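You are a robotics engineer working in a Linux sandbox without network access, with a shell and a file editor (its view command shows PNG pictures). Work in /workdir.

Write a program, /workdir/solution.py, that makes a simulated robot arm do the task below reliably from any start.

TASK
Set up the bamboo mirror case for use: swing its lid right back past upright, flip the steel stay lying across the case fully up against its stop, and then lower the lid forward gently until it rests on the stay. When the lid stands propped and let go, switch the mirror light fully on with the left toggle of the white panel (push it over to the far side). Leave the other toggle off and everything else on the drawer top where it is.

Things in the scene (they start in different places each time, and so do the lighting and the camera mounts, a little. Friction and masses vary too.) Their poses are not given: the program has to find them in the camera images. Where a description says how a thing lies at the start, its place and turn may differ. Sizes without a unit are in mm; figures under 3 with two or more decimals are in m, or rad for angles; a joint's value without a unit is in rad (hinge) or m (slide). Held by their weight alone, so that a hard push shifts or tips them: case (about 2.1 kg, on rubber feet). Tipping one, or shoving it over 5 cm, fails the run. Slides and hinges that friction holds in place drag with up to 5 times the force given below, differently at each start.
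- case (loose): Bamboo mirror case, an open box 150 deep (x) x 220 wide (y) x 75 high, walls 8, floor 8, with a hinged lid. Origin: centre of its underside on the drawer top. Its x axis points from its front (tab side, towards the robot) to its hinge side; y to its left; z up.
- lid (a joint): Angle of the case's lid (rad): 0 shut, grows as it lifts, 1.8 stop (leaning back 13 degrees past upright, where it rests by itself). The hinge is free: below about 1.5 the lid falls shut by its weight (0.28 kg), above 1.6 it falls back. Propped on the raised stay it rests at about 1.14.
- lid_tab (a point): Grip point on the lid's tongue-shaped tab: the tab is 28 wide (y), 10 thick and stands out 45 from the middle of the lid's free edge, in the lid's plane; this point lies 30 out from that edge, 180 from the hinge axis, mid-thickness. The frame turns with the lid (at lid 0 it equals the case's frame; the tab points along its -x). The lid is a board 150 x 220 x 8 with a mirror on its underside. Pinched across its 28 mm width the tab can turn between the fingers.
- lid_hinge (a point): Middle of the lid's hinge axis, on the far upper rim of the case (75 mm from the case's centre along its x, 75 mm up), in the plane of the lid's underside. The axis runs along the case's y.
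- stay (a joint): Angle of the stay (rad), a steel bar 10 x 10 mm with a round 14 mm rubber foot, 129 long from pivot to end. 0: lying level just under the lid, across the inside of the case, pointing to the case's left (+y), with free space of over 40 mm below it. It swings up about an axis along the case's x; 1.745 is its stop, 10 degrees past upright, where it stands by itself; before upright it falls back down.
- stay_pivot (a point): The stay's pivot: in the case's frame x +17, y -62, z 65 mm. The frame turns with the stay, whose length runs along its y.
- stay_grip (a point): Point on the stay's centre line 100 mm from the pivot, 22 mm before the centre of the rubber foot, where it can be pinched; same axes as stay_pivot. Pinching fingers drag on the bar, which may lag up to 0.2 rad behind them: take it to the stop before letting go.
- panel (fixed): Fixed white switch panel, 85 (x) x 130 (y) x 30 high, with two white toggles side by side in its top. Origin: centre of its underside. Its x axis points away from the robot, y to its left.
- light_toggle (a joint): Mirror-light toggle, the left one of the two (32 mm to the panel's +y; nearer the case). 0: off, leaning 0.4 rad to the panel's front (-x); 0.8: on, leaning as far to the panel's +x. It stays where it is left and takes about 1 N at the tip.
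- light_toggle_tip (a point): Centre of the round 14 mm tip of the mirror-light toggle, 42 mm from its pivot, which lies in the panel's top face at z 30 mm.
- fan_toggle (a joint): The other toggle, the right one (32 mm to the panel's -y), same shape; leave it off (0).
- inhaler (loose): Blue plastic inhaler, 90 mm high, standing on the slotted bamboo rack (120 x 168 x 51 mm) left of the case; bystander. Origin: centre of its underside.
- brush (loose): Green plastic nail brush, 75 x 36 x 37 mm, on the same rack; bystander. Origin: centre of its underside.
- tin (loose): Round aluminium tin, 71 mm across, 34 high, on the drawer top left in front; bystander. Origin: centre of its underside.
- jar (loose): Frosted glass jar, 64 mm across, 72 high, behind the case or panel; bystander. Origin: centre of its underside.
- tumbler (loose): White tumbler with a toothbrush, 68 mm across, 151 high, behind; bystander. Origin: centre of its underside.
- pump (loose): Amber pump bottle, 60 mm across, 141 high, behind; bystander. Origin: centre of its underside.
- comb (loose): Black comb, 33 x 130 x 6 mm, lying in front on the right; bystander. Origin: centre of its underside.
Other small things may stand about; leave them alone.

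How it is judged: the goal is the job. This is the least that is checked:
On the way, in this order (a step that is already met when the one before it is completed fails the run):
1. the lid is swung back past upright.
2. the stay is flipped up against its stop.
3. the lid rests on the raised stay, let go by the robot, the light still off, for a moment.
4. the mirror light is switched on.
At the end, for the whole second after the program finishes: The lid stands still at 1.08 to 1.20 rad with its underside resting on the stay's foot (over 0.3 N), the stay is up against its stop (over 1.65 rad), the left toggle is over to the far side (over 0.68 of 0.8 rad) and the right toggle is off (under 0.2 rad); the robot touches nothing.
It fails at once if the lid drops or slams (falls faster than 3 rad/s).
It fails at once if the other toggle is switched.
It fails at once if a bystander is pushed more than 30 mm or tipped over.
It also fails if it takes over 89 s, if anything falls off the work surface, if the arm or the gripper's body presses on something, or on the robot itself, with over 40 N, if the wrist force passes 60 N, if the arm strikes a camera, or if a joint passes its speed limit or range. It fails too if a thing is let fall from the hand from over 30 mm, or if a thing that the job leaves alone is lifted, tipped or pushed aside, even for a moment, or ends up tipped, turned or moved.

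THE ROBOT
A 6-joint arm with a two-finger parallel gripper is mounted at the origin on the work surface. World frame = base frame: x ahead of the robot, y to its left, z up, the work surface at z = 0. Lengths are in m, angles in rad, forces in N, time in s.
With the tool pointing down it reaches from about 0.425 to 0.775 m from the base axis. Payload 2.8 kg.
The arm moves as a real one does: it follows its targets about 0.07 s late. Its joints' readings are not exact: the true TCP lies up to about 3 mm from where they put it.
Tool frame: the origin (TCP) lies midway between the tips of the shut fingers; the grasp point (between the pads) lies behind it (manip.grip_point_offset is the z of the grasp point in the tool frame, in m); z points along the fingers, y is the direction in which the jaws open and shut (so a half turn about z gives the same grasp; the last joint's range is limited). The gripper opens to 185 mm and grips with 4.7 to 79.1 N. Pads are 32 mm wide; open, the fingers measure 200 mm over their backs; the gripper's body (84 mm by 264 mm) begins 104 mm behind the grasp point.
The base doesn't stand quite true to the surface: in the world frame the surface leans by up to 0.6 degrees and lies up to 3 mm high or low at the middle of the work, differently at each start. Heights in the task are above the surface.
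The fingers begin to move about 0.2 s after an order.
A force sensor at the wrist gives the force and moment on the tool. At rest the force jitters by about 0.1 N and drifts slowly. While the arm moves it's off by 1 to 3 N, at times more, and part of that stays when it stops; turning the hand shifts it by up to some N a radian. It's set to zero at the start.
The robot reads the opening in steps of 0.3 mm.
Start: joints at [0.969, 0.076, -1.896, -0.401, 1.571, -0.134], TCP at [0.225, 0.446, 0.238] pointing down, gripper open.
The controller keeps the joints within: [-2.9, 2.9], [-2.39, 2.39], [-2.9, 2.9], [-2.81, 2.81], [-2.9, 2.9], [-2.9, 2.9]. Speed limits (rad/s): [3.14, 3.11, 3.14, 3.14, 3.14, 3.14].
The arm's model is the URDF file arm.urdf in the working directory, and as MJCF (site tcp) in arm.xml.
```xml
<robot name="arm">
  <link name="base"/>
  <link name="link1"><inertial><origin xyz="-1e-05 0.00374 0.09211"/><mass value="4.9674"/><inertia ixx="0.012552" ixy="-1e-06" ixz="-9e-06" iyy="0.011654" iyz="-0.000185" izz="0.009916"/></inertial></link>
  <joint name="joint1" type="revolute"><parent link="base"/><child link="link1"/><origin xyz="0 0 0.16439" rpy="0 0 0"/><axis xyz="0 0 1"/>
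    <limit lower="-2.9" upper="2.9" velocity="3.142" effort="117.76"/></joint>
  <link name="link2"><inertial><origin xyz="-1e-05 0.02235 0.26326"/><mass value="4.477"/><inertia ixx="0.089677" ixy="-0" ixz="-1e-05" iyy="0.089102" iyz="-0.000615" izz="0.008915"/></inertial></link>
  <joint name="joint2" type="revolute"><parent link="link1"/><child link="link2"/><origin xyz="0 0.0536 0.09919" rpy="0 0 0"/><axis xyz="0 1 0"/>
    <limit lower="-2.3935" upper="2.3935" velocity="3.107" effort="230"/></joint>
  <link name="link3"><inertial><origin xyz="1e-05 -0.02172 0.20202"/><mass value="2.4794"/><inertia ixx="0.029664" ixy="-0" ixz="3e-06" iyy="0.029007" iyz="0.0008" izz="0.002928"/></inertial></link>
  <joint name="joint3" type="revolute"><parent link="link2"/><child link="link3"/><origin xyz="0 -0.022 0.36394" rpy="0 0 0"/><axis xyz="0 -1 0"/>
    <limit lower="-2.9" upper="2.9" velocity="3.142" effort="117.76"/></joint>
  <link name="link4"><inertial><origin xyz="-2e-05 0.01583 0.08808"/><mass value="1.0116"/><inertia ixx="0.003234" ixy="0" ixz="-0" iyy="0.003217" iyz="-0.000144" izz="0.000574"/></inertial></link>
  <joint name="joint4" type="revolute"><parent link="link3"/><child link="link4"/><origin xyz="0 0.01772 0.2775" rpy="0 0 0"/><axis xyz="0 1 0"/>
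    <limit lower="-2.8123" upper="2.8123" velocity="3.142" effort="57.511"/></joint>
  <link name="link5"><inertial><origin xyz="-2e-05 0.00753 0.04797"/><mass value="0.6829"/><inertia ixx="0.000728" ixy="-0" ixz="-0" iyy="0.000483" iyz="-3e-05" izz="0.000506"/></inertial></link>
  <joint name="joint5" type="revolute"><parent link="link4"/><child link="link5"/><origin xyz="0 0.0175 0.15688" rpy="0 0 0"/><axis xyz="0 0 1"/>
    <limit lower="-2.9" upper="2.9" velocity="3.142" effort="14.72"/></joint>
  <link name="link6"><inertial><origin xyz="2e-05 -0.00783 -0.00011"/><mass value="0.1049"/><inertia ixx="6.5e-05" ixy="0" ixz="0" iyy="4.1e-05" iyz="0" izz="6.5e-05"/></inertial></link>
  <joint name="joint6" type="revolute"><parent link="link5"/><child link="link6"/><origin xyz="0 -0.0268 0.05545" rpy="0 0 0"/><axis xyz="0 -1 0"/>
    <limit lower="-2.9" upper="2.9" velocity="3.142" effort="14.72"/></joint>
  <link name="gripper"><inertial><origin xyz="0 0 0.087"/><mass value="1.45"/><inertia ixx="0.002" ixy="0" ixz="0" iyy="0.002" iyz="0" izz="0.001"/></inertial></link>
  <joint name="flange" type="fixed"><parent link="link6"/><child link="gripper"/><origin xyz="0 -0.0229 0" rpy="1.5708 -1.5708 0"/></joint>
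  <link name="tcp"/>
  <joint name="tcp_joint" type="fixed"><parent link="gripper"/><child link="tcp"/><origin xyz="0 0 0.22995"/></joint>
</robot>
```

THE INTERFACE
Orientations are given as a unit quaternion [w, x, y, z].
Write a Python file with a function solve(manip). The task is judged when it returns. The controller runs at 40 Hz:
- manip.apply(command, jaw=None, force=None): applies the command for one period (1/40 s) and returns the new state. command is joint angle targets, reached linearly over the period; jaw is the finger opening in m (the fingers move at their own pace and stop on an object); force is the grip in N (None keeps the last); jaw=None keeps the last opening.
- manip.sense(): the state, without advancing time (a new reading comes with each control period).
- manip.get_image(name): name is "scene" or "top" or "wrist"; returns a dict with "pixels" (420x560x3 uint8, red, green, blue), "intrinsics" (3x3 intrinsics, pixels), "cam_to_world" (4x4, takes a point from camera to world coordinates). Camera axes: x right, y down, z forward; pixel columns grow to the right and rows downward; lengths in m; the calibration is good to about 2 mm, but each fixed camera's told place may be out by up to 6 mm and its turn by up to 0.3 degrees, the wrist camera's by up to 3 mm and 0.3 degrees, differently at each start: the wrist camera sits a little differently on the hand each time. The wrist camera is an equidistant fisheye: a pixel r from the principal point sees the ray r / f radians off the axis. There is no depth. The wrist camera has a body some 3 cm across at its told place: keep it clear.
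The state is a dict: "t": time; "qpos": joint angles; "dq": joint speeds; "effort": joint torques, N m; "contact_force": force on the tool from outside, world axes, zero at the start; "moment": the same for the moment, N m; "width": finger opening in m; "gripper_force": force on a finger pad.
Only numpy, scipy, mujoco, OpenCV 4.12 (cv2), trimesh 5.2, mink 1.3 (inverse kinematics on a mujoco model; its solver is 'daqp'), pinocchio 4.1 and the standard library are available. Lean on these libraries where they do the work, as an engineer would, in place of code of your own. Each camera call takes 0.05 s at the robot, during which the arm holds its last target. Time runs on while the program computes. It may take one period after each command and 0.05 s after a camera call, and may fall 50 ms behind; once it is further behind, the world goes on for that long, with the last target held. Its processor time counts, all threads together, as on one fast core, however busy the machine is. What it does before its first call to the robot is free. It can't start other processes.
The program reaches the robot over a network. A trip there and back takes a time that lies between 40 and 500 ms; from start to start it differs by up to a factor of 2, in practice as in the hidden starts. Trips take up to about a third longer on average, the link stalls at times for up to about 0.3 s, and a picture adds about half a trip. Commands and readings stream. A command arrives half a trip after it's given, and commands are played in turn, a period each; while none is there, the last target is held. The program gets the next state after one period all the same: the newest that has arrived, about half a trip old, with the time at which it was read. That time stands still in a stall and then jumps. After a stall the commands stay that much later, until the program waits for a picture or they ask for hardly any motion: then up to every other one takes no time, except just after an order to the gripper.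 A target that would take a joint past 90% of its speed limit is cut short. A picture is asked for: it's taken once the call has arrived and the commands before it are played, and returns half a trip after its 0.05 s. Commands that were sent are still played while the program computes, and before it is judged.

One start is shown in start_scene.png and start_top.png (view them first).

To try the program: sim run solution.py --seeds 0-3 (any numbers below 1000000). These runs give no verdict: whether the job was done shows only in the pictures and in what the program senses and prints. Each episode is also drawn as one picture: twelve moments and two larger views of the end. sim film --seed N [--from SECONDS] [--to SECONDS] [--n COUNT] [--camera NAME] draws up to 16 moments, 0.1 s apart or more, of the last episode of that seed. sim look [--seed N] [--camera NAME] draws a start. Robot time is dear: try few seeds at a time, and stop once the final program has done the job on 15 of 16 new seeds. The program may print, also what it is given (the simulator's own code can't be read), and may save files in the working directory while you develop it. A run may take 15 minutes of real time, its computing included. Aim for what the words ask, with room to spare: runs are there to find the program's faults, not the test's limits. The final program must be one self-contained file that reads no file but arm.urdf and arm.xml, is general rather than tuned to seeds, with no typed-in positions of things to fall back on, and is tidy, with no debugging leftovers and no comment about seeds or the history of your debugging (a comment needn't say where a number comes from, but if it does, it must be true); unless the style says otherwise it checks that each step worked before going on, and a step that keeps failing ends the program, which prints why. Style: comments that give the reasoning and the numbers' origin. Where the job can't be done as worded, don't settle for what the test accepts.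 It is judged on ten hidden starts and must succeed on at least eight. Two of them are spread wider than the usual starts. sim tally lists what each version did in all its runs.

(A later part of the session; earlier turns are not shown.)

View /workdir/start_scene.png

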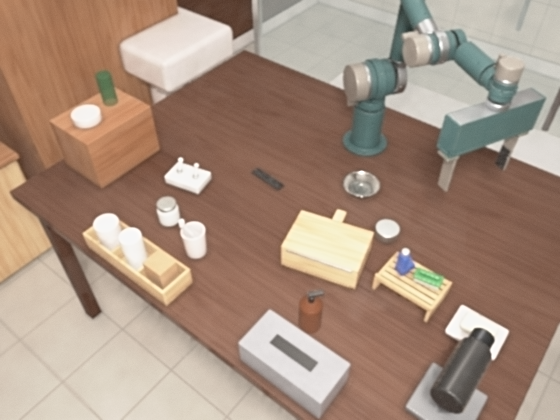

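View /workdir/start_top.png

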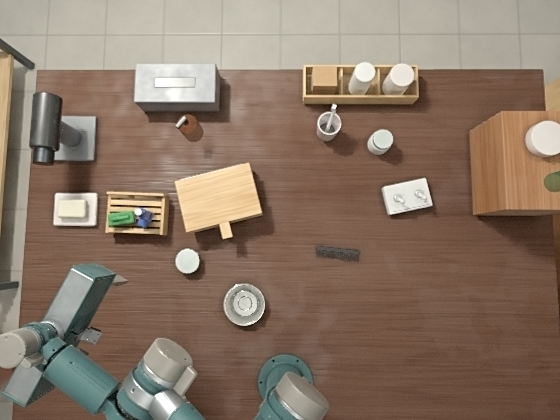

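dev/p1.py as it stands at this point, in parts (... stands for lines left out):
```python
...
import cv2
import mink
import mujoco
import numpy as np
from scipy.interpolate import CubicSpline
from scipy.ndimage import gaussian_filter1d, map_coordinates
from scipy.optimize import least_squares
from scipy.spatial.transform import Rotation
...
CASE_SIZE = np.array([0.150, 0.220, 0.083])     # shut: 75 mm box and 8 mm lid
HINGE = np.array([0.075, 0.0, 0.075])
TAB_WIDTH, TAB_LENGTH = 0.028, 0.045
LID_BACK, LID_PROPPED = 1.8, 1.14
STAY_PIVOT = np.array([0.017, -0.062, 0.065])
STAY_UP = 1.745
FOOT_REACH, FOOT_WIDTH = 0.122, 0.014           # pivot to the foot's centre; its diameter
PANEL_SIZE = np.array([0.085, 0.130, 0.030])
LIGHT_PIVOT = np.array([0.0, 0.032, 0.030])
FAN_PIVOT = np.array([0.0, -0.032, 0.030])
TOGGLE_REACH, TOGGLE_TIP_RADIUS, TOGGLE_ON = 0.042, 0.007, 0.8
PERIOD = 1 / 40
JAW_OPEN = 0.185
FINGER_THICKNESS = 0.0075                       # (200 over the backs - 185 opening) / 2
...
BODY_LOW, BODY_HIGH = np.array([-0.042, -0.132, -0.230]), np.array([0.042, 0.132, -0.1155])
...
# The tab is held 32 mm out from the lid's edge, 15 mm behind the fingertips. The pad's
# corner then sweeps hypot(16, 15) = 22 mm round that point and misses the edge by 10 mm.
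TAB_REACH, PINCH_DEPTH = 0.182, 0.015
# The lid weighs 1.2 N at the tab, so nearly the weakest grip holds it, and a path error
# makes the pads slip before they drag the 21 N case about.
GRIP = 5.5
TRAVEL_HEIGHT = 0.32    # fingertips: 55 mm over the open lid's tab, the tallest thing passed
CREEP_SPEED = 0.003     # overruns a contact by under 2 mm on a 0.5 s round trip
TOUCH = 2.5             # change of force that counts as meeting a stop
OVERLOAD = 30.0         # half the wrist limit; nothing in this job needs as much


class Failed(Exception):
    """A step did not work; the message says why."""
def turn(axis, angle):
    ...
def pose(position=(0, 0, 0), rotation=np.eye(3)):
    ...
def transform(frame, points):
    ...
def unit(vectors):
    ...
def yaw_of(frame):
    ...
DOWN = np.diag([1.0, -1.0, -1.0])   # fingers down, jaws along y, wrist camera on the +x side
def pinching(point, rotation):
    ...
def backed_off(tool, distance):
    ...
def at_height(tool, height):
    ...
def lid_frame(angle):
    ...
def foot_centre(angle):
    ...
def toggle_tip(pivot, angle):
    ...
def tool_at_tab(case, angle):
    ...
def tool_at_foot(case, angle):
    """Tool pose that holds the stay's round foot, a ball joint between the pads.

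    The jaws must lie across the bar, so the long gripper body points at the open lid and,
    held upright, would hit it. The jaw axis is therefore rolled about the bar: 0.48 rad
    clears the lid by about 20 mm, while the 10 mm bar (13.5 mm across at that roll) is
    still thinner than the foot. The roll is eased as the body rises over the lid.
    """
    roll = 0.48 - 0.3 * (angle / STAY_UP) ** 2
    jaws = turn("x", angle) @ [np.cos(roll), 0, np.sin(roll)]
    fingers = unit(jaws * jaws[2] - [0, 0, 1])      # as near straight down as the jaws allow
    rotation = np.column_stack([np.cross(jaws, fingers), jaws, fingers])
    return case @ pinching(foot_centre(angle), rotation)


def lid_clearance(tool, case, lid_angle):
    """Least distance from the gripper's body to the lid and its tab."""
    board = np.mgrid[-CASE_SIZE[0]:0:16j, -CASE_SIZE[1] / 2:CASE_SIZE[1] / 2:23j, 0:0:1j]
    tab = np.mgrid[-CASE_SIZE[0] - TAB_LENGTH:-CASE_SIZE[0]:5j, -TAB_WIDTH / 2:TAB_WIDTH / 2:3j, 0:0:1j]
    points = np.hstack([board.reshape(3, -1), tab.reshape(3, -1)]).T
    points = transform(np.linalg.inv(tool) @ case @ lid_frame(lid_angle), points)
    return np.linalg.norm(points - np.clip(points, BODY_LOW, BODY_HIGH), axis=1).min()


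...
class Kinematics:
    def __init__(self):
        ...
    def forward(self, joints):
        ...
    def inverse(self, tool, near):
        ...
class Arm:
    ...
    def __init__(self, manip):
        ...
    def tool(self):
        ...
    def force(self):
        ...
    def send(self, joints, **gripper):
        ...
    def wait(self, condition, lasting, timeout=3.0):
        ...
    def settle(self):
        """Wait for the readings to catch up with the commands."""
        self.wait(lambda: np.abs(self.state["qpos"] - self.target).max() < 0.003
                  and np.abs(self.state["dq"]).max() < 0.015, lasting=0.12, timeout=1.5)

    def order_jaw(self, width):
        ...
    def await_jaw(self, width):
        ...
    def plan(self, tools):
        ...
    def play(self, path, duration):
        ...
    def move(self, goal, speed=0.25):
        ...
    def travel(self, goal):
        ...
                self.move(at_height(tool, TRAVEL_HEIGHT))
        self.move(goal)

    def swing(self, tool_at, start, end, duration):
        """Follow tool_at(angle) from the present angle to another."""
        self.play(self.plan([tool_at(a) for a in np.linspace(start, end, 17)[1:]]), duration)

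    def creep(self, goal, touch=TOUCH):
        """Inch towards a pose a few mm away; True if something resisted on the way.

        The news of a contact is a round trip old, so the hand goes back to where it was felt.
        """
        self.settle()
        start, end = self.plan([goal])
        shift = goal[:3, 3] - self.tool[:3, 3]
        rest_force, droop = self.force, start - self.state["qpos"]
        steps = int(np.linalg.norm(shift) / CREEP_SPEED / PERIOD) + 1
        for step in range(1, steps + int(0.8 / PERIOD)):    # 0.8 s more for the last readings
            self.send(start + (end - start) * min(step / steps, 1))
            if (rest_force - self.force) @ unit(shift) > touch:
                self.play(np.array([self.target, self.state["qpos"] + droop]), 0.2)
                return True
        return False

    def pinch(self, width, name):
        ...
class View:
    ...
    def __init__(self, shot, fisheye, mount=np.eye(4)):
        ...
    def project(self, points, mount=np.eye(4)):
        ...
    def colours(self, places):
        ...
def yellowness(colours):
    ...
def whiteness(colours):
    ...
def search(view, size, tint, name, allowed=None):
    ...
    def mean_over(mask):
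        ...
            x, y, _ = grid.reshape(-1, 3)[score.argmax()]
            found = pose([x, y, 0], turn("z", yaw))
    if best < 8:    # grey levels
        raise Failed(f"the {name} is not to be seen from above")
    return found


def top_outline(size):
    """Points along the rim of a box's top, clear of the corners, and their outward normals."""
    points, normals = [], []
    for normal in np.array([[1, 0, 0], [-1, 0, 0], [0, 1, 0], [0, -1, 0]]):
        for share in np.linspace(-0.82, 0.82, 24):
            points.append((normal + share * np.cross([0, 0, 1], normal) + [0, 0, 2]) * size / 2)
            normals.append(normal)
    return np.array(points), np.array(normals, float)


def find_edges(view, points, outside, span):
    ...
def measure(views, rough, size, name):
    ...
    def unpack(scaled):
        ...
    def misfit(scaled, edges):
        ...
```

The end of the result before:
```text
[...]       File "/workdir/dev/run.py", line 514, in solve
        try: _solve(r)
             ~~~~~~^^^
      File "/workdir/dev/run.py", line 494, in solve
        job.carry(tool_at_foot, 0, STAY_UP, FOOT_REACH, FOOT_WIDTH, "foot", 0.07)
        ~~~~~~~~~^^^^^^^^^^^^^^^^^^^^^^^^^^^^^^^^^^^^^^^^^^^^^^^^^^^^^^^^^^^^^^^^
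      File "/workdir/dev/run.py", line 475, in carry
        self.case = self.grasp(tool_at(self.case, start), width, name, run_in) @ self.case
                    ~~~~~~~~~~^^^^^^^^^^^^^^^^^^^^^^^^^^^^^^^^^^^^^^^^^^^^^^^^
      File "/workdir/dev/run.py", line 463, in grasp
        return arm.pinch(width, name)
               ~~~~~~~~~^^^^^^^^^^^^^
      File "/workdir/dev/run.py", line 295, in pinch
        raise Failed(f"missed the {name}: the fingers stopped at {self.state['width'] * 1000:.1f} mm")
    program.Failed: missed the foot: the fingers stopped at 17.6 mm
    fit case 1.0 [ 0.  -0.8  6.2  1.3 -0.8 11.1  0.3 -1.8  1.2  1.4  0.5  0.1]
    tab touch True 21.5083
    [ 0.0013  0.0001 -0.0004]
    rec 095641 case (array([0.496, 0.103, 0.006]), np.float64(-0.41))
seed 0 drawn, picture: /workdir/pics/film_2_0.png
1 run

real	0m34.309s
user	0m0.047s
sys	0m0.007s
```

```bash
cd /workdir; cat > dev/show.py <<'E'
import sys,pickle; sys.path.insert(0,'dev')
from p1 import *
np.set_printoptions(precision=1,suppress=True,linewidth=150)
r=pickle.load(open(f'dev/rec_{sys.argv[1]}.pkl','rb'))
I=[s[2]['pixels'][...,::-1].copy() for s in r['shots'][1:]]
for i,s in zip(I,r['shots'][1:]): cv2.putText(i,'%.1f'%s[1]['t'],(5,410),0,.7,(0,255,255),2)
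while len(I)%3: I.append(I[0]*0)
cv2.imwrite('m.png',np.vstack([np.hstack(I[i:i+3]) for i in range(0,len(I),3)]))
if len(sys.argv)>2:
  K=Kinematics(); C=np.linalg.inv(r[sys.argv[5] if len(sys.argv)>5 else 'case'])
  for q,k,s in r['log'][::int(sys.argv[4])]:
    if float(sys.argv[2])<s['t']<float(sys.argv[3]): print('%.2f'%s['t'],(C@K.forward(s['qpos']))[:3,3]*1000,C[:3,:3]@s['contact_force'],'w%.1f g%.1f e%.4f'%(s['width']*1000,s['gripper_force'],abs(q-s['qpos']).max()))
E
python3 dev/show.py 095641 8 30 10
```

View /workdir/m.png

```text
8.20 [-33.   46.  313.3] [ 0.7 -3.4  0.4] w52.1 g0.0 e0.2414
8.44 [-58.1  30.6 313.7] [ 2.  -4.4 -0.1] w52.1 g0.0 e0.2659
8.70 [-83.4  14.9 315.4] [ 3.  -3.7  0.6] w52.1 g0.0 e0.1876
8.95 [-101.1    4.   315.6] [ 1.2 -3.5 -0.6] w52.1 g0.0 e0.0656
9.20 [-106.5    0.6  313. ] [ 2.9 -2.3  0.2] w52.1 g0.0 e0.0815
9.45 [-106.1    0.8  275.7] [ 2.7 -1.3  2.3] w52.1 g0.0 e0.1898
9.69 [-105.5    1.2  218.5] [ 4.2 -1.1  3.6] w52.1 g0.0 e0.2817
9.94 [-107.5   -0.3  146.2] [ 1.5 -0.7 -2.1] w52.1 g0.0 e0.1609
10.20 [-108.6   -1.1  112.6] [ 2.2 -1.5 -1.8] w52.1 g0.0 e0.0081
10.45 [-107.3   -0.1  113.7] [ 2.5 -1.5 -0.1] w52.1 g0.0 e0.0014
10.88 [-105.     1.6  114.7] [ 2.7 -1.6  2. ] w52.1 g0.0 e0.0780
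11.13 [-105.2    1.4   89.1] [ 2.3 -2.2  0.4] w52.1 g0.0 e0.0963
11.38 [-106.9    0.3   65. ] [ 2.7 -2.  -0.9] w52.1 g0.0 e0.0067
11.62 [-106.7    0.4   64.2] [ 2.5 -1.5 -0.1] w52.1 g0.0 e0.0006
11.88 [-106.7    0.4   64.2] [ 2.5 -1.5 -0.1] w52.1 g0.0 e0.0006
12.12 [-106.9    0.4   64. ] [ 2.8 -1.5  0. ] w28.5 g0.0 e0.0003
12.38 [-107.     0.2   63.9] [ 5.1 -4.3  1.8] w28.0 g5.5 e0.0002
12.63 [-107.     0.2   64. ] [ 5.1 -4.4  1.9] w28.0 g5.5 e0.0006
12.88 [-107.     0.2   63.9] [ 5.  -4.5  2. ] w28.0 g5.5 e0.0005
13.13 [-107.     0.2   64. ] [ 6.8 -3.5  0.7] w28.0 g5.5 e0.0006
13.38 [-107.     0.2   64. ] [ 6.8 -3.6  0.6] w28.0 g5.5 e0.0006
13.63 [-107.     0.2   64. ] [ 6.8 -3.6  0.7] w28.0 g5.5 e0.0036
13.88 [-107.     0.2   66.3] [ 8.4 -2.5 -2.1] w28.0 g5.5 e0.0228
14.13 [-108.1   -0.5   74.1] [ 7.1  2.2 -2.5] w28.0 g5.5 e0.0390
14.38 [-106.8   -0.6   88.1] [ 2.8  0.7 -1.9] w28.0 g5.5 e0.0496
14.63 [-101.2   -0.6  108.4] [ 1.3 -1.8 -2. ] w28.0 g5.5 e0.0550
14.88 [-92.8  -0.5 131.7] [ 3.8 -7.2 -3.4] w28.0 g5.5 e0.0546
15.13 [-79.7  -0.5 156.5] [-0.4 -8.3 -1.5] w28.0 g5.5 e0.0482
15.38 [-60.3  -0.5 181.2] [ 1.6 -9.9 -0.2] w28.0 g5.5 e0.0517
15.63 [-35.9  -0.2 204.7] [ 6.3 -5.7 -5.4] w28.0 g5.5 e0.0510
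15.88 [ -9.9  -0.1 222.4] [ 2.6 -7.5 -2. ] w28.0 g5.5 e0.0509
16.13 [ 19.3  -0.1 234.8] [ 1.6 -7.   1.5] w28.0 g5.5 e0.0418
16.38 [ 46.8  -0.  241.2] [ 1.3 -8.   1. ] w28.0 g5.5 e0.0410
16.63 [ 68.2  -0.  243.3] [ 1.5 -6.4 -0. ] w28.0 g5.5 e0.0450
16.88 [ 88.3   0.1 243.1] [ 2.8 -6.8  1. ] w28.0 g5.5 e0.0394
17.13 [104.5   0.1 241.4] [ 2.2 -6.4  1.5] w28.0 g5.5 e0.0270
17.38 [113.9   0.1 239.6] [ 2.6 -7.1 -0.1] w28.0 g5.5 e0.0140
17.63 [116.9   0.2 239. ] [ 2.2 -6.9 -0.2] w28.0 g5.5 e0.0069
17.88 [116.9   0.2 239. ] [ 2.1 -7.1 -0.2] w28.0 g5.5 e0.0069
18.12 [116.9   0.2 239. ] [ 2.2 -7.  -0.2] w28.0 g5.5 e0.0069
18.38 [116.9   0.2 239. ] [ 2.  -7.  -0.1] w28.0 g5.5 e0.0069
18.62 [116.9   0.2 239. ] [ 2.1 -7.1 -0.3] w28.0 g5.5 e0.0069
18.87 [116.9   0.2 239. ] [ 2.2 -7.  -0.1] w28.0 g5.5 e0.0069
19.13 [116.9   0.2 239. ] [ 2.2 -7.  -0.2] w28.0 g5.5 e0.0084
19.38 [117.7   0.2 238.8] [ 1.9 -6.9 -0.5] w28.0 g5.5 e0.0083
19.63 [118.4   0.2 238.7] [ 2.  -6.6 -0.1] w28.0 g5.5 e0.0083
19.88 [119.1   0.2 238.5] [ 2.  -7.2 -0.1] w28.0 g5.5 e0.0084
20.12 [119.8   0.2 238.3] [ 2.2 -6.7  0.1] w28.0 g5.5 e0.0084
20.38 [120.6   0.2 238.1] [ 2.3 -6.8  0. ] w28.0 g5.5 e0.0083
20.63 [121.3   0.2 237.9] [ 2.5 -6.9 -0.1] w28.0 g5.5 e0.0083
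20.88 [122.    0.2 237.8] [ 2.3 -6.8  0.1] w28.0 g5.5 e0.0083
21.13 [122.8   0.2 237.6] [ 2.2 -6.6  0. ] w28.0 g5.5 e0.0083
21.38 [123.3   0.4 237.4] [-1.8 -6.5  2.2] w28.0 g5.5 e0.0072
21.63 [123.4   0.5 237.4] [-2.2 -6.2  2.2] w28.0 g5.5 e0.0060
21.88 [123.4   0.6 237.5] [ 2.3 -1.7  0.4] w34.4 g0.0 e0.0058
22.13 [124.9   0.8 237.5] [ 2.4 -1.5  0.7] w51.8 g0.0 e0.0050
22.38 [126.1   0.6 238.1] [ 2.5 -1.2  0.6] w52.1 g0.0 e0.1023
22.63 [120.8  -1.9 252.6] [ 2.  -3.3  0.5] w52.1 g0.0 e0.1313
22.88 [112.   -1.7 288.6] [ 2.4 -0.5  1.5] w52.1 g0.0 e0.0785
23.13 [107.8  -1.3 297.5] [ 2.5 -1.1 -0.8] w52.1 g0.0 e0.0455
23.38 [109.    0.1 315.1] [ 2.7 -1.5  0.1] w52.1 g0.0 e0.0021
24.06 [108.5   0.3 314.7] [ 2.5 -1.5  0.1] w52.1 g0.0 e0.0097
24.44 [108.1   0.1 313.8] [ 2.9 -2.   1. ] w52.1 g0.0 e0.1749
24.69 [ 97.3   4.5 310.6] [ 2.  -1.1  0.4] w39.4 g0.0 e0.3810
24.94 [ 71.3  18.3 311.1] [ 1.9  0.4 -0.4] w38.1 g0.0 e0.4695
25.20 [ 36.7  36.3 311.1] [ 2.3 -0.7  1.6] w38.1 g0.0 e0.3941
25.45 [  7.3  51.4 310.9] [-0.4  0.1 -0.7] w38.1 g0.0 e0.1945
25.70 [ -8.3  59.4 310.8] [-1.  -0.5  0.1] w38.1 g0.0 e0.1200
25.78 [ -9.2  60.1 311.2] [-0.4  0.6 -0.2] w38.1 g0.0 e0.4456
26.20 [ -7.5  61.4 246.6] [-0.3 -1.1 -0.6] w38.1 g0.0 e0.4708
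26.45 [ -8.8  60.2 162.7] [ 0.7 -0.6 -1.1] w38.1 g0.0 e0.2230
26.69 [ -9.7  59.3 114. ] [-0.7  0.6 -1.9] w38.1 g0.0 e0.0172
26.92 [ -9.1  59.9 112.9] [-0.1  0.1 -0.4] w38.1 g0.0 e0.0011
27.44 [ -8.8  60.1 113.7] [-0.1  0.1 -0.4] w38.1 g0.0 e0.0025
27.69 [ -7.2  60.3 112.9] [-0.7 -0.1  0.1] w38.1 g0.0 e0.0616
27.93 [ 3.6 59.4 90.4] [-0.3 -1.5 -0.6] w38.1 g0.0 e0.0816
28.19 [17.1 59.  63.1] [ 0.  -0.3 -0.4] w38.1 g0.0 e0.0423
28.42 [23.3 59.3 51.1] [-0.2 -0.1 -0.4] w38.1 g0.0 e0.0016
28.69 [23.6 59.7 51.2] [ 0.1  0.1 -0.2] w38.1 g0.0 e0.0008
28.94 [23.9 60.  51.5] [ 0.   0.2 -0.1] w38.1 g0.0 e0.0006
29.19 [23.9 60.  51.5] [-0.1 -0.  -0.2] w35.0 g0.0 e0.0007
29.44 [23.4 60.7 51.2] [ 0.1  1.3 -2.2] w17.6 g5.5 e0.0032
```

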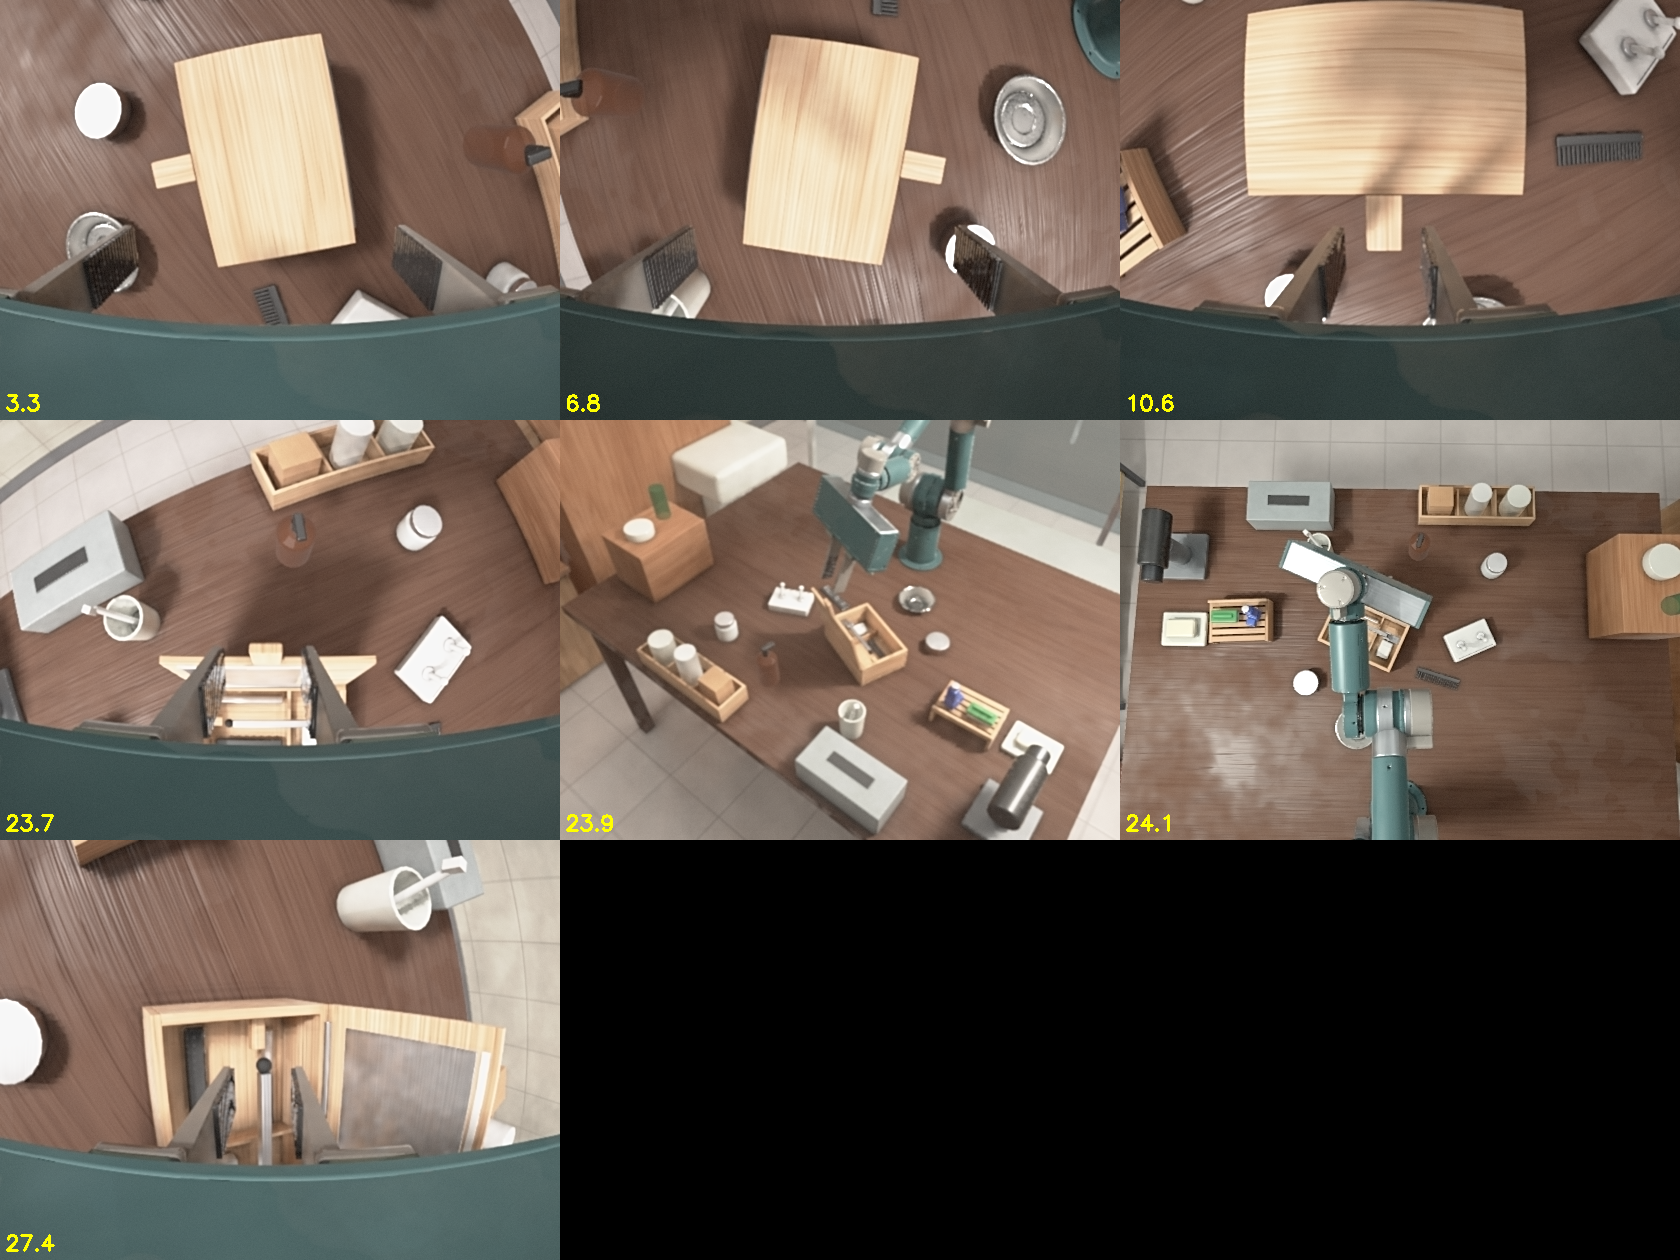

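```bash
cd /workdir; python3 dev/show.py 095641 29.1 30 1; python3 - <<'E'
import sys,pickle; sys.path.insert(0,'dev')
from p1 import *
np.set_printoptions(precision=4,suppress=True,linewidth=150)
r=pickle.load(open('dev/rec_095641.pkl','rb'))
for q,k,s in r['log'][::8]:
    if 17.5<s['t']<18 or 21<s['t']<22.3 or s['t']>28.8: print(round(s['t'],2),q-s['qpos'],s['dq'],s['moment'])
out=[]
for idx,box in((-1,(150,330,150,390)),(4,(200,380,150,390))):
    v=View(r['shots'][idx][2],True,r['mount'])
    im=cv2.resize(v.pixels[box[0]:box[1],box[2]:box[3],::-1].astype('uint8'),None,fx=4,fy=4,interpolation=cv2.INTER_CUBIC)
    P=[foot_centre(0),STAY_PIVOT,[.017,.076,.065],[.017,.102,.065],[.017,.102,.075],[.075,.11,.075],[-.075,.11,.075],transform(lid_frame(1.8),[-.15,.11,0]),transform(lid_frame(1.8),[-.15,-.11,0])]
    for u in v.project(transform(r['case'],P)): cv2.circle(im,tuple(((u-[box[2],box[0]]+.5)*4).astype(int)),3,(0,0,255),-1)
    out.append(im)
cv2.imwrite('m.png',np.hstack(out))
E
```

View /workdir/m.png

```text
29.11 [23.9 60.  51.5] [-0.1  0.1 -0.1] w38.1 g0.0 e0.0007
29.14 [23.9 60.  51.5] [ 0.1  0.1 -0.2] w38.1 g0.0 e0.0006
29.17 [23.9 60.  51.5] [-0.   0.  -0.2] w37.3 g0.0 e0.0006
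29.19 [23.9 60.  51.5] [-0.1 -0.  -0.2] w35.0 g0.0 e0.0007
29.22 [23.9 60.  51.5] [ 0.   0.1 -0.3] w31.6 g0.0 e0.0006
29.24 [23.6 60.2 51.2] [-8.4 -2.7 -3.7] w27.7 g4.4 e0.0008
29.27 [23.2 60.6 50.9] [-6.5 -0.1 -8.9] w23.8 g3.0 e0.0029
29.29 [23.2 60.8 51.1] [-4.4  2.3 -3. ] w19.2 g2.0 e0.0034
29.32 [23.4 60.7 51.2] [ 1.7  0.4 -1.9] w17.6 g4.9 e0.0032
29.34 [23.4 60.7 51.2] [ 0.1  2.1 -2.2] w17.6 g5.7 e0.0032
29.38 [23.4 60.7 51.2] [ 0.   1.3 -2.1] w17.6 g5.5 e0.0032
29.39 [23.4 60.7 51.2] [ 0.1  1.3 -2.2] w17.6 g5.5 e0.0032
29.42 [23.4 60.7 51.2] [ 0.2  1.3 -2. ] w17.6 g5.5 e0.0032
29.44 [23.4 60.7 51.2] [ 0.1  1.3 -2.2] w17.6 g5.5 e0.0032
29.47 [23.4 60.7 51.2] [ 0.1  1.4 -2. ] w17.6 g5.5 e0.0032
29.49 [23.4 60.7 51.2] [ 0.1  1.4 -2.1] w17.6 g5.5 e0.0032
29.52 [23.4 60.7 51.2] [ 0.1  1.4 -2.1] w17.6 g5.5 e0.0032
29.54 [23.4 60.7 51.2] [ 0.1  1.3 -2.1] w17.6 g5.5 e0.0032
29.57 [23.4 60.7 51.2] [ 0.1  1.2 -2.1] w17.6 g5.5 e0.0032
17.68 [-0.0036  0.0067  0.0028 -0.0069  0.0028 -0.0023] [-0.0004 -0.0002 -0.0006 -0.0006 -0.0009  0.0003] [-0.8606  0.8972 -0.3699]
17.88 [-0.0036  0.0067  0.0028 -0.0069  0.0028 -0.0023] [-0.002  -0.0005 -0.0007 -0.     -0.      0.0006] [-0.8585  0.9003 -0.3671]
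21.07 [-0.0039  0.0083  0.0038 -0.008   0.0027 -0.0027] [-0.0021  0.0079  0.0037 -0.0072 -0.0019 -0.0002] [-0.8511  0.9154 -0.3888]
21.28 [-0.0041  0.0084  0.0038 -0.0081  0.0026 -0.0027] [ 0.0003  0.0067  0.0041 -0.0049 -0.0007 -0.0034] [-0.7955  1.4568 -0.4674]
21.48 [-0.0036  0.0058  0.0023 -0.006   0.0027 -0.002 ] [-0.0012 -0.      0.0011 -0.0017  0.0001 -0.0014] [-0.4652  1.6249 -0.3783]
21.68 [-0.0036  0.0057  0.0023 -0.006   0.0027 -0.002 ] [-0.0014 -0.0004 -0.001  -0.0015 -0.0015  0.0003] [-0.4708  1.6355 -0.3864]
21.88 [-0.0036  0.0057  0.0022 -0.0058  0.0025 -0.002 ] [ 0.0022 -0.0022 -0.0026 -0.0127  0.0039 -0.0029] [ 0.0546  0.3518 -0.0495]
22.08 [-0.003   0.003   0.0009 -0.0015  0.0017 -0.0008] [-0.0133  0.0195  0.0054 -0.0087  0.0079 -0.0038] [ 0.0895  0.3248 -0.0357]
22.15 [ 0.0019 -0.0346  0.0193  0.0545  0.0002  0.0033] [-0.0125  0.0141  0.0018 -0.0056  0.0058 -0.0019] [ 0.0688  0.3223 -0.0329]
28.89 [-0.0002 -0.0007  0.      0.0003  0.0001  0.    ] [ 0.0016 -0.0013  0.0063 -0.0021  0.0021 -0.0003] [0.2636 0.6097 0.0061]
29.08 [-0.0002 -0.0006 -0.0002  0.0003  0.0001  0.    ] [ 0.0004  0.0007 -0.0003 -0.0001  0.0004 -0.0002] [0.2575 0.6166 0.0069]
29.29 [-0.0003 -0.0007 -0.0001  0.0001 -0.0034  0.0004] [ 0.0011  0.0104 -0.0038  0.0058 -0.0054  0.0003] [1.0872 1.6451 0.2552]
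29.49 [-0.0001 -0.0007 -0.0001  0.0002 -0.0032  0.0004] [ 0.0022 -0.0003  0.0007 -0.0017  0.0013  0.0007] [0.5858 0.7641 0.2068]
```

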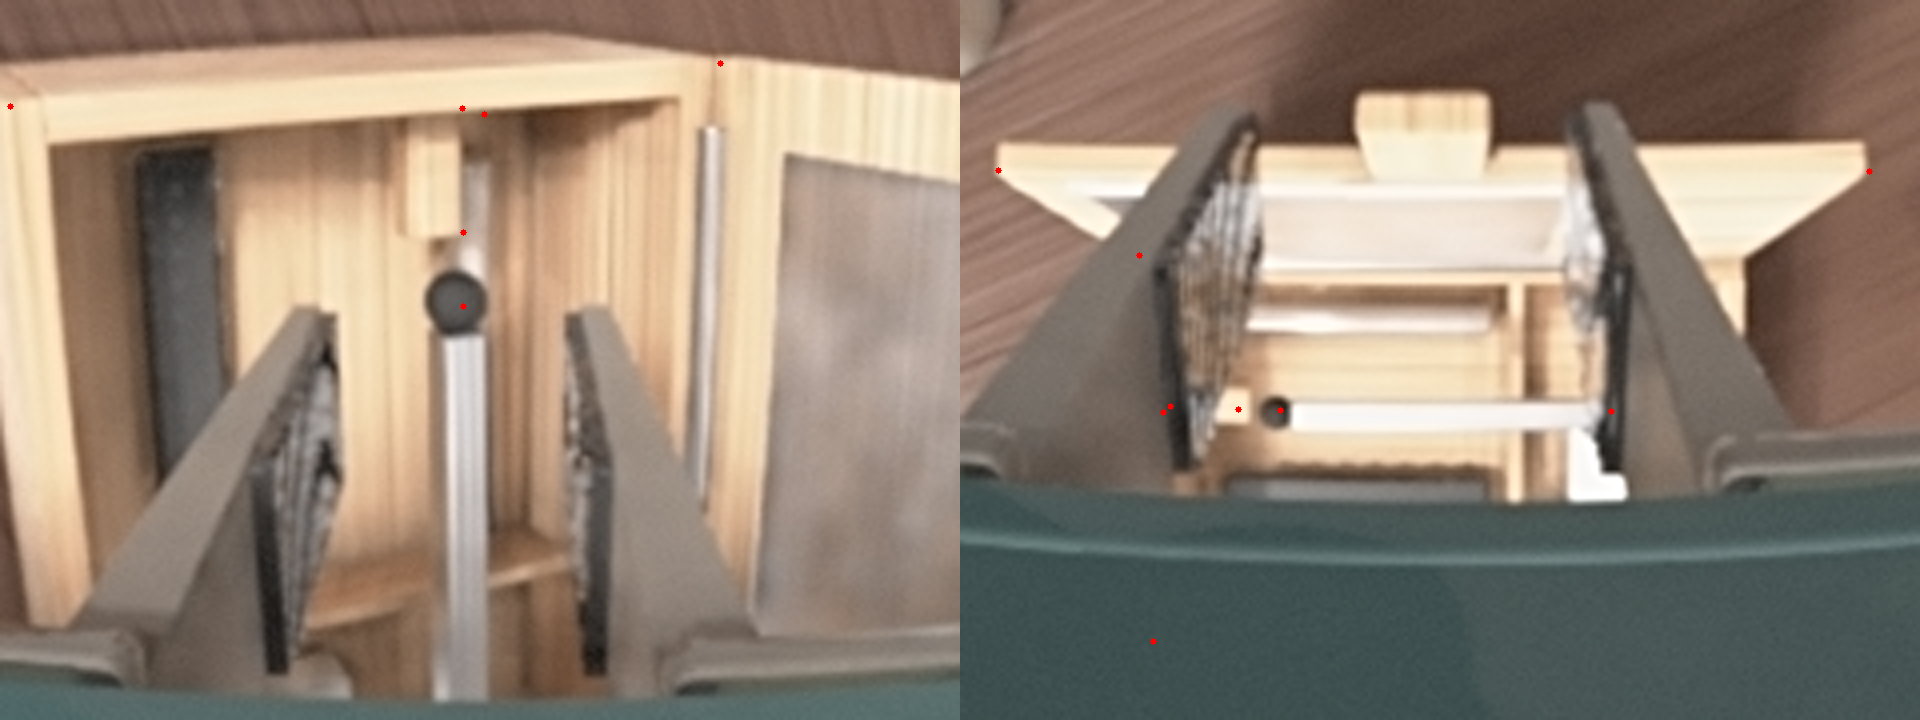

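```bash
cd /workdir; python3 - <<'E'
s=open('dev/p1.py').read()
def rep(a,b):
    global s
    assert s.count(a)==1,a
    s=s.replace(a,b)
rep('''over the lid.
    """''','''over the lid.

    Wrist pictures show a ledge on the left wall that ends 12 mm past the foot's centre. The
    32 mm pads are set 9 mm towards the pivot, which leaves it 5 mm of room.
    """''')
rep("pinching(foot_centre(angle), rotation)","pinching(foot_centre(angle), rotation) @ pose([-0.009, 0, 0])")
rep('''def lid_clearance''','''def tool_at_toggle(panel, swivel, lean):
    """Tool pose in which the flat back of a shut finger holds the light toggle fully on.

    The tip is met 13 mm up the finger. Pitching by 0.12 rad lifts the far end of the body to
    35 mm over the tallest bystander; swivel and lean move the body away from the lid.
    """
    rotation = turn("z", swivel) @ turn("x", lean) @ turn("y", -0.12) @ turn("z", -np.pi / 2) @ DOWN
    behind_tip = pose([0, TOGGLE_TIP_RADIUS + FINGER_THICKNESS, 0.013])
    return panel @ pose(toggle_tip(LIGHT_PIVOT, TOGGLE_ON), rotation) @ behind_tip


def lid_clearance''')
rep('''        """Wait for the readings to catch up with the commands."""
        self.wait(lambda: np.abs(self.state["qpos"] - self.target).max() < 0.003
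                  and np.abs(self.state["dq"]).max() < 0.015, lasting=0.12, timeout=1.5)''',
'''        """Wait for the readings to catch up. Holding a thing, joints were seen to rest 0.008 rad off."""
        self.wait(lambda: np.abs(self.state["qpos"] - self.target).max() < 0.02
                  and np.abs(self.state["dq"]).max() < 0.015, lasting=0.15, timeout=1.5)''')
rep('''    def creep(self, goal, touch=TOUCH):
        """Inch towards a pose a few mm away; True if something resisted on the way.
''','''    def creep(self, goal, touch=TOUCH, rest_force=None):
        """Inch towards a pose a few mm away; True if something resisted by more than touch,
        counted from rest_force or else from the force at the outset.
''')
rep('''        rest_force, droop = self.force, start - self.state["qpos"]
''','''        droop = start - self.state["qpos"]
        if rest_force is None:
            rest_force = self.force
''')
rep("CREEP_SPEED = 0.003     # overruns a contact by under 2 mm on a 0.5 s round trip","CREEP_SPEED = 0.004     # overruns a contact by 2 mm on the longest round trip, 0.5 s")
s+='''
def lid_angle(view, case):
    """Angle at which the raised lid's silhouette best matches the picture; 0 if none does."""
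    tint = yellowness(view.pixels)
    rim = top_outline(CASE_SIZE, extent=1.0)[0] * [1, 1, 0]
    band = np.ones((7, 7), np.uint8)

    def silhouette(frame, height):
        places = view.project(transform(frame, np.vstack([rim, rim + [0, 0, height]])))
        hull = cv2.convexHull(places.round().astype(np.int32))
        return cv2.fillConvexPoly(np.zeros(tint.shape, np.uint8), hull, 1)

    off_box = cv2.dilate(silhouette(case, HINGE[2]), band) == 0     # bamboo on bamboo shows no edge
    angles, scores = np.arange(0.7, 1.95, 0.01), []
    for angle in angles:
        lid = silhouette(case @ lid_frame(angle) @ pose([-HINGE[0], 0, 0]), CASE_SIZE[2] - HINGE[2])
        inner, outer = (lid > cv2.erode(lid, band)) & off_box, (cv2.dilate(lid, band) > lid) & off_box
        scores.append(tint[inner].mean() - tint[outer].mean() if inner.sum() > 100 else 0)
    print("lid", angles[np.argmax(scores)].round(2), max(scores)) #DBG
    return angles[np.argmax(scores)] if max(scores) > 8 else 0.0


def ball_contrast(view, centres, radius, tint):
    """For each possible place of a ball, how far its disc is more tinted than most of the ring round it."""
    around = np.linspace(0, 2 * np.pi, 24, endpoint=False)
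    sight = unit(centres - view.camera[:3, 3])
    across = unit(np.cross(sight, view.camera[:3, 0]))
    circle = np.cos(around)[:, None, None] * across + np.sin(around)[:, None, None] * np.cross(sight, across)

    def on_circle(share):
        return tint(view.colours(view.project(centres + share * radius * circle)))

    disc = np.mean([on_circle(0.4), on_circle(0.8)], axis=(0, 1))
    ring = on_circle(1.25)
    return disc - (ring.mean(axis=0) + np.percentile(ring, 75, axis=0)) / 2


def find_foot(view, centres):
    """Index of the place at which the stay's black foot is seen."""
    scores = ball_contrast(view, centres, FOOT_WIDTH / 2, lambda colours: -colours[..., 0])
    print("foot", scores.max()) #DBG
    if scores.max() < 25:   # grey levels
        raise Failed("the stay's foot is not to be seen")
    return scores.argmax()

'''
rep('''def top_outline(size):
    """Points along the rim of a box's top, clear of the corners, and their outward normals."""''','''def top_outline(size, extent=0.82):
    """Points along that share of each side of a box's top, and their outward normals."""''')
rep("np.linspace(-0.82, 0.82, 24)","np.linspace(-extent, extent, 24)")
open('dev/p1.py','w').write(s)
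E
cat > dev/p2.py <<'E'

# ---------------------------------------------------------------- the job

class Job:
    def __init__(self, manip):
        self.manip = manip
        self.arm = Arm(manip)
        self.mount = np.eye(4)
        self.case = self.panel = None

    def look(self):
        self.arm.settle()
        return View(self.manip.get_image("wrist"), True, self.mount)

    def locate(self):
        top = View(self.manip.get_image("top"), False)
        case = search(top, CASE_SIZE, yellowness, "case")
        # The panel's left toggle is the one nearer the case, so the panel is on the case's right.
        self.panel = search(top, PANEL_SIZE, whiteness, "panel", lambda grid: grid[..., 1] < case[1, 3])
        views = []
        for angle in (np.pi / 2, 0):
            # The camera, 74 mm off the hand's axis, comes over the lid's middle and sees no side wall.
            self.arm.move(case @ pose(rotation=turn("z", angle)) @ pose([-0.06, 0, 0.19], DOWN), speed=0.35)
            views.append(self.look())
        self.case, self.mount = measure(views, case, CASE_SIZE, "case")

    def take(self, tool, width, name):
        """From just above, run in along the fingers and pinch."""
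        self.arm.await_jaw(width + JAW_PLAY)
        self.arm.move(tool, speed=0.07)
        try:
            return self.arm.pinch(width, name)
        except Failed:
            self.let_go(width)
            raise

    def let_go(self, width):
        self.arm.order_jaw(width + JAW_PLAY)
        self.arm.await_jaw(width + JAW_PLAY)
        self.arm.move(backed_off(self.arm.tool, RUN_IN), speed=0.1)

    def swing_to_stop(self, tool_at, start, stop, reach):
        """Carry a part round its hinge to 6 mm short of where its stop should be, then feel
        for the stop up to 14 mm beyond. True if it was felt."""
        per_metre = np.sign(stop - start) / reach
        self.arm.swing(tool_at, start, stop - 0.006 * per_metre, 1 + 1.6 * abs(stop - start))
        felt = self.arm.creep(tool_at(stop + 0.014 * per_metre))
        print("stop", felt, self.arm.state["t"], (self.case[:3,:3].T @ (self.arm.kinematics.forward(self.arm.state["qpos"]) - tool_at(stop))[:3,3]*1000).round(1)) #DBG
        return felt

    def open_lid(self):
        tool = tool_at_tab(self.case, 0)
        self.arm.order_jaw(TAB_WIDTH + JAW_PLAY)
        self.arm.move(backed_off(tool, RUN_IN))
        self.case = self.take(tool, TAB_WIDTH, "tab") @ self.case
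        self.swing_to_stop(partial(tool_at_tab, self.case), 0, LID_BACK, TAB_REACH)
        self.let_go(TAB_WIDTH)
        angle = lid_angle(self.look(), self.case)
        if angle < LID_BACK - 0.1:
            raise Failed(f"the lid stands at {angle:.2f} rad, not right back")

    def raise_stay(self):
        tool = tool_at_foot(self.case, 0)
        self.arm.order_jaw(FOOT_WIDTH + JAW_PLAY)
        self.arm.travel(backed_off(tool, RUN_IN))
        # Room is tight here, so aim at the foot as it is seen now, within 15 mm of where it should be.
        shifts = np.mgrid[-0.015:0.015:41j, -0.015:0.015:41j].reshape(2, -1).T @ tool[:3, :2].T
        foot = transform(self.case, foot_centre(0))
        case = pose(shifts[find_foot(self.look(), foot + shifts)]) @ self.case
        print("shift", (tool[:3,:3].T@(case-self.case)[:3,3]*1000).round(1)) #DBG
        case = self.take(tool_at_foot(case, 0), FOOT_WIDTH, "stay's foot") @ case
        print("shift", (tool[:3,:3].T@(case-self.case)[:3,3]*1000).round(1), self.arm.state["width"]) #DBG
        self.swing_to_stop(partial(tool_at_foot, case), 0, STAY_UP, FOOT_REACH)
        self.let_go(FOOT_WIDTH)
        # With the camera straight over it, the black foot shows against the case's light floor.
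        self.arm.move(at_height(pose(-0.07 * case[:3, 1]) @ self.arm.tool, TRAVEL_HEIGHT))
        angles = np.arange(0, 1.9, 0.01)
        angle = angles[find_foot(self.look(), transform(case, [foot_centre(a) for a in angles]))]
        print("stay", angle) #DBG
        if angle < 1.65:
            raise Failed(f"the stay stands at {angle:.2f} rad, not at its stop")

    def lower_lid(self):
        tool = tool_at_tab(self.case, LID_BACK)
        self.arm.order_jaw(TAB_WIDTH + JAW_PLAY)
        self.arm.travel(backed_off(tool, RUN_IN))
        tool_at = partial(tool_at_tab, self.take(tool, TAB_WIDTH, "tab") @ self.case)
        if not self.swing_to_stop(tool_at, LID_BACK, LID_PROPPED, TAB_REACH):
            # Let go here, an unsupported lid would slam: put it back first.
            self.swing_to_stop(tool_at, LID_PROPPED - 0.014 / TAB_REACH, LID_BACK, TAB_REACH)
        self.let_go(TAB_WIDTH)
        angle = lid_angle(self.look(), self.case)
        if abs(angle - LID_PROPPED) > 0.08:
            raise Failed(f"the lid stands at {angle:.2f} rad, not on the stay")

    def measure_panel(self):
        self.arm.order_jaw(0.0)
        above = self.panel @ pose([0, 0.03, 0.16], turn("z", -np.pi / 2) @ DOWN)
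        self.arm.travel(above)
        self.panel, _ = measure([self.look()], self.panel, PANEL_SIZE, "panel")

    def switch_on(self):
        arm, ahead = self.arm, self.panel[:3, 0]
        on = tool_at_toggle(self.panel, 0, 0)
        start = pose(-0.045 * ahead) @ on
        arm.move(backed_off(start, 0.04))
        arm.move(start, speed=0.08)
        arm.settle()
        free = arm.force
        arm.move(pose(-0.005 * ahead) @ on, speed=0.025)
        felt = arm.creep(pose(0.010 * ahead) @ on, touch=9.0, rest_force=free)
        print("toggle", felt, (arm.kinematics.forward(arm.state["qpos"]) - on)[:3, 3] @ ahead)
        arm.move(pose(-0.012 * ahead) @ on, speed=0.05)
        arm.move(self.panel @ pose([0, 0.03, 0.16], turn("z", -np.pi / 2) @ DOWN))
        self.look(); self.manip.get_image("scene")


def solve(manip):
    job = Job(manip)
    for step in (job.locate, job.open_lid, job.raise_stay, job.lower_lid, job.measure_panel, job.switch_on):
        step()
E
sed -i 's/^import cv2/from functools import partial\n\nimport cv2/; s/^GRIP = 5.5/GRIP = 5.5\nJAW_PLAY = 0.024        # extra opening round a thing: 12 mm a side, and still room inside the case\nRUN_IN = 0.06           # length of the straight way along the fingers into and out of a pinch/; /^JAW_OPEN/d' dev/p1.py
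cat dev/p1.py dev/p2.py dev/wrap.py > dev/run.py; time sim run dev/run.py --seeds 0-1
```

```text
seed 0: stopped at 20.49 s: the program stopped with an error, or used up its computing time (20.49 s, 1.02 s of it while the program computed)
  peaks (forces smoothed over 0.04 s; joint_speed as a share of its limit): {'wrist_N': 8.28, 'joint_speed': 0.5}
  printed:
    Traceback (most recent call last):
      File "/workdir/dev/run.py", line 628, in solve
        try: _solve(r)
             ~~~~~~^^^
      File "/workdir/dev/run.py", line 610, in solve
        step()
        ~~~~^^
      File "/workdir/dev/run.py", line 549, in open_lid
        raise Failed(f"the lid stands at {angle:.2f} rad, not right back")
    program.Failed: the lid stands at 0.00 rad, not right back
    fit case 1.0 [ 0.2 -0.8  6.1  1.5 -0.5 10.9  0.4 -1.8  1.2  1.3  0.6  0.2]
    stop True 18.5917 [0.1 1.2 1.7]
    lid 1.79 6.9502735
    rec 095641 case (array([0.496, 0.103, 0.006]), np.float64(-0.41))
seed 1: ran (49.67 s, 1.12 s of it while the program computed)
  peaks (forces smoothed over 0.04 s; joint_speed as a share of its limit): {'wrist_N': 13.23, 'joint_speed': 0.5}
  printed:
    fit case 0.9947916666666666 [ 6.9 -8.3  2.4 -0.4  1.3 18.4  2.2 -1.1  0.4  1.2  2.2  0.4]
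    stop True 14.4833 [-1.   0.2  0.3]
    lid 1.8 11.731005
    foot 79.21938
    shift [-0.  -0.8 -0. ]
    shift [-0.  -0.8 -0. ] 0.01295
    stop True 27.1917 [0.7 1.3 0.8]
    foot 79.341705
    stay 1.74
    stop True 37.4333 [1.4 0.2 0.4]
    lid 1.13 8.734227
    fit panel 0.9583333333333334 [  5.1 -11.9   0.   -0.1   0.1   9.7   0.    0.    0.   -0.   -0.   -0. ]
    toggle True -0.004819847219622359
    rec 008913 case (array([0.621, 0.078, 0.002]), np.float64(0.32))
seed 0 drawn, picture: /workdir/pics/film_4_0.png
seed 1 drawn, picture: /workdir/pics/film_4_1.png
2 run

real	0m50.746s
user	0m0.041s
sys	0m0.008s
```

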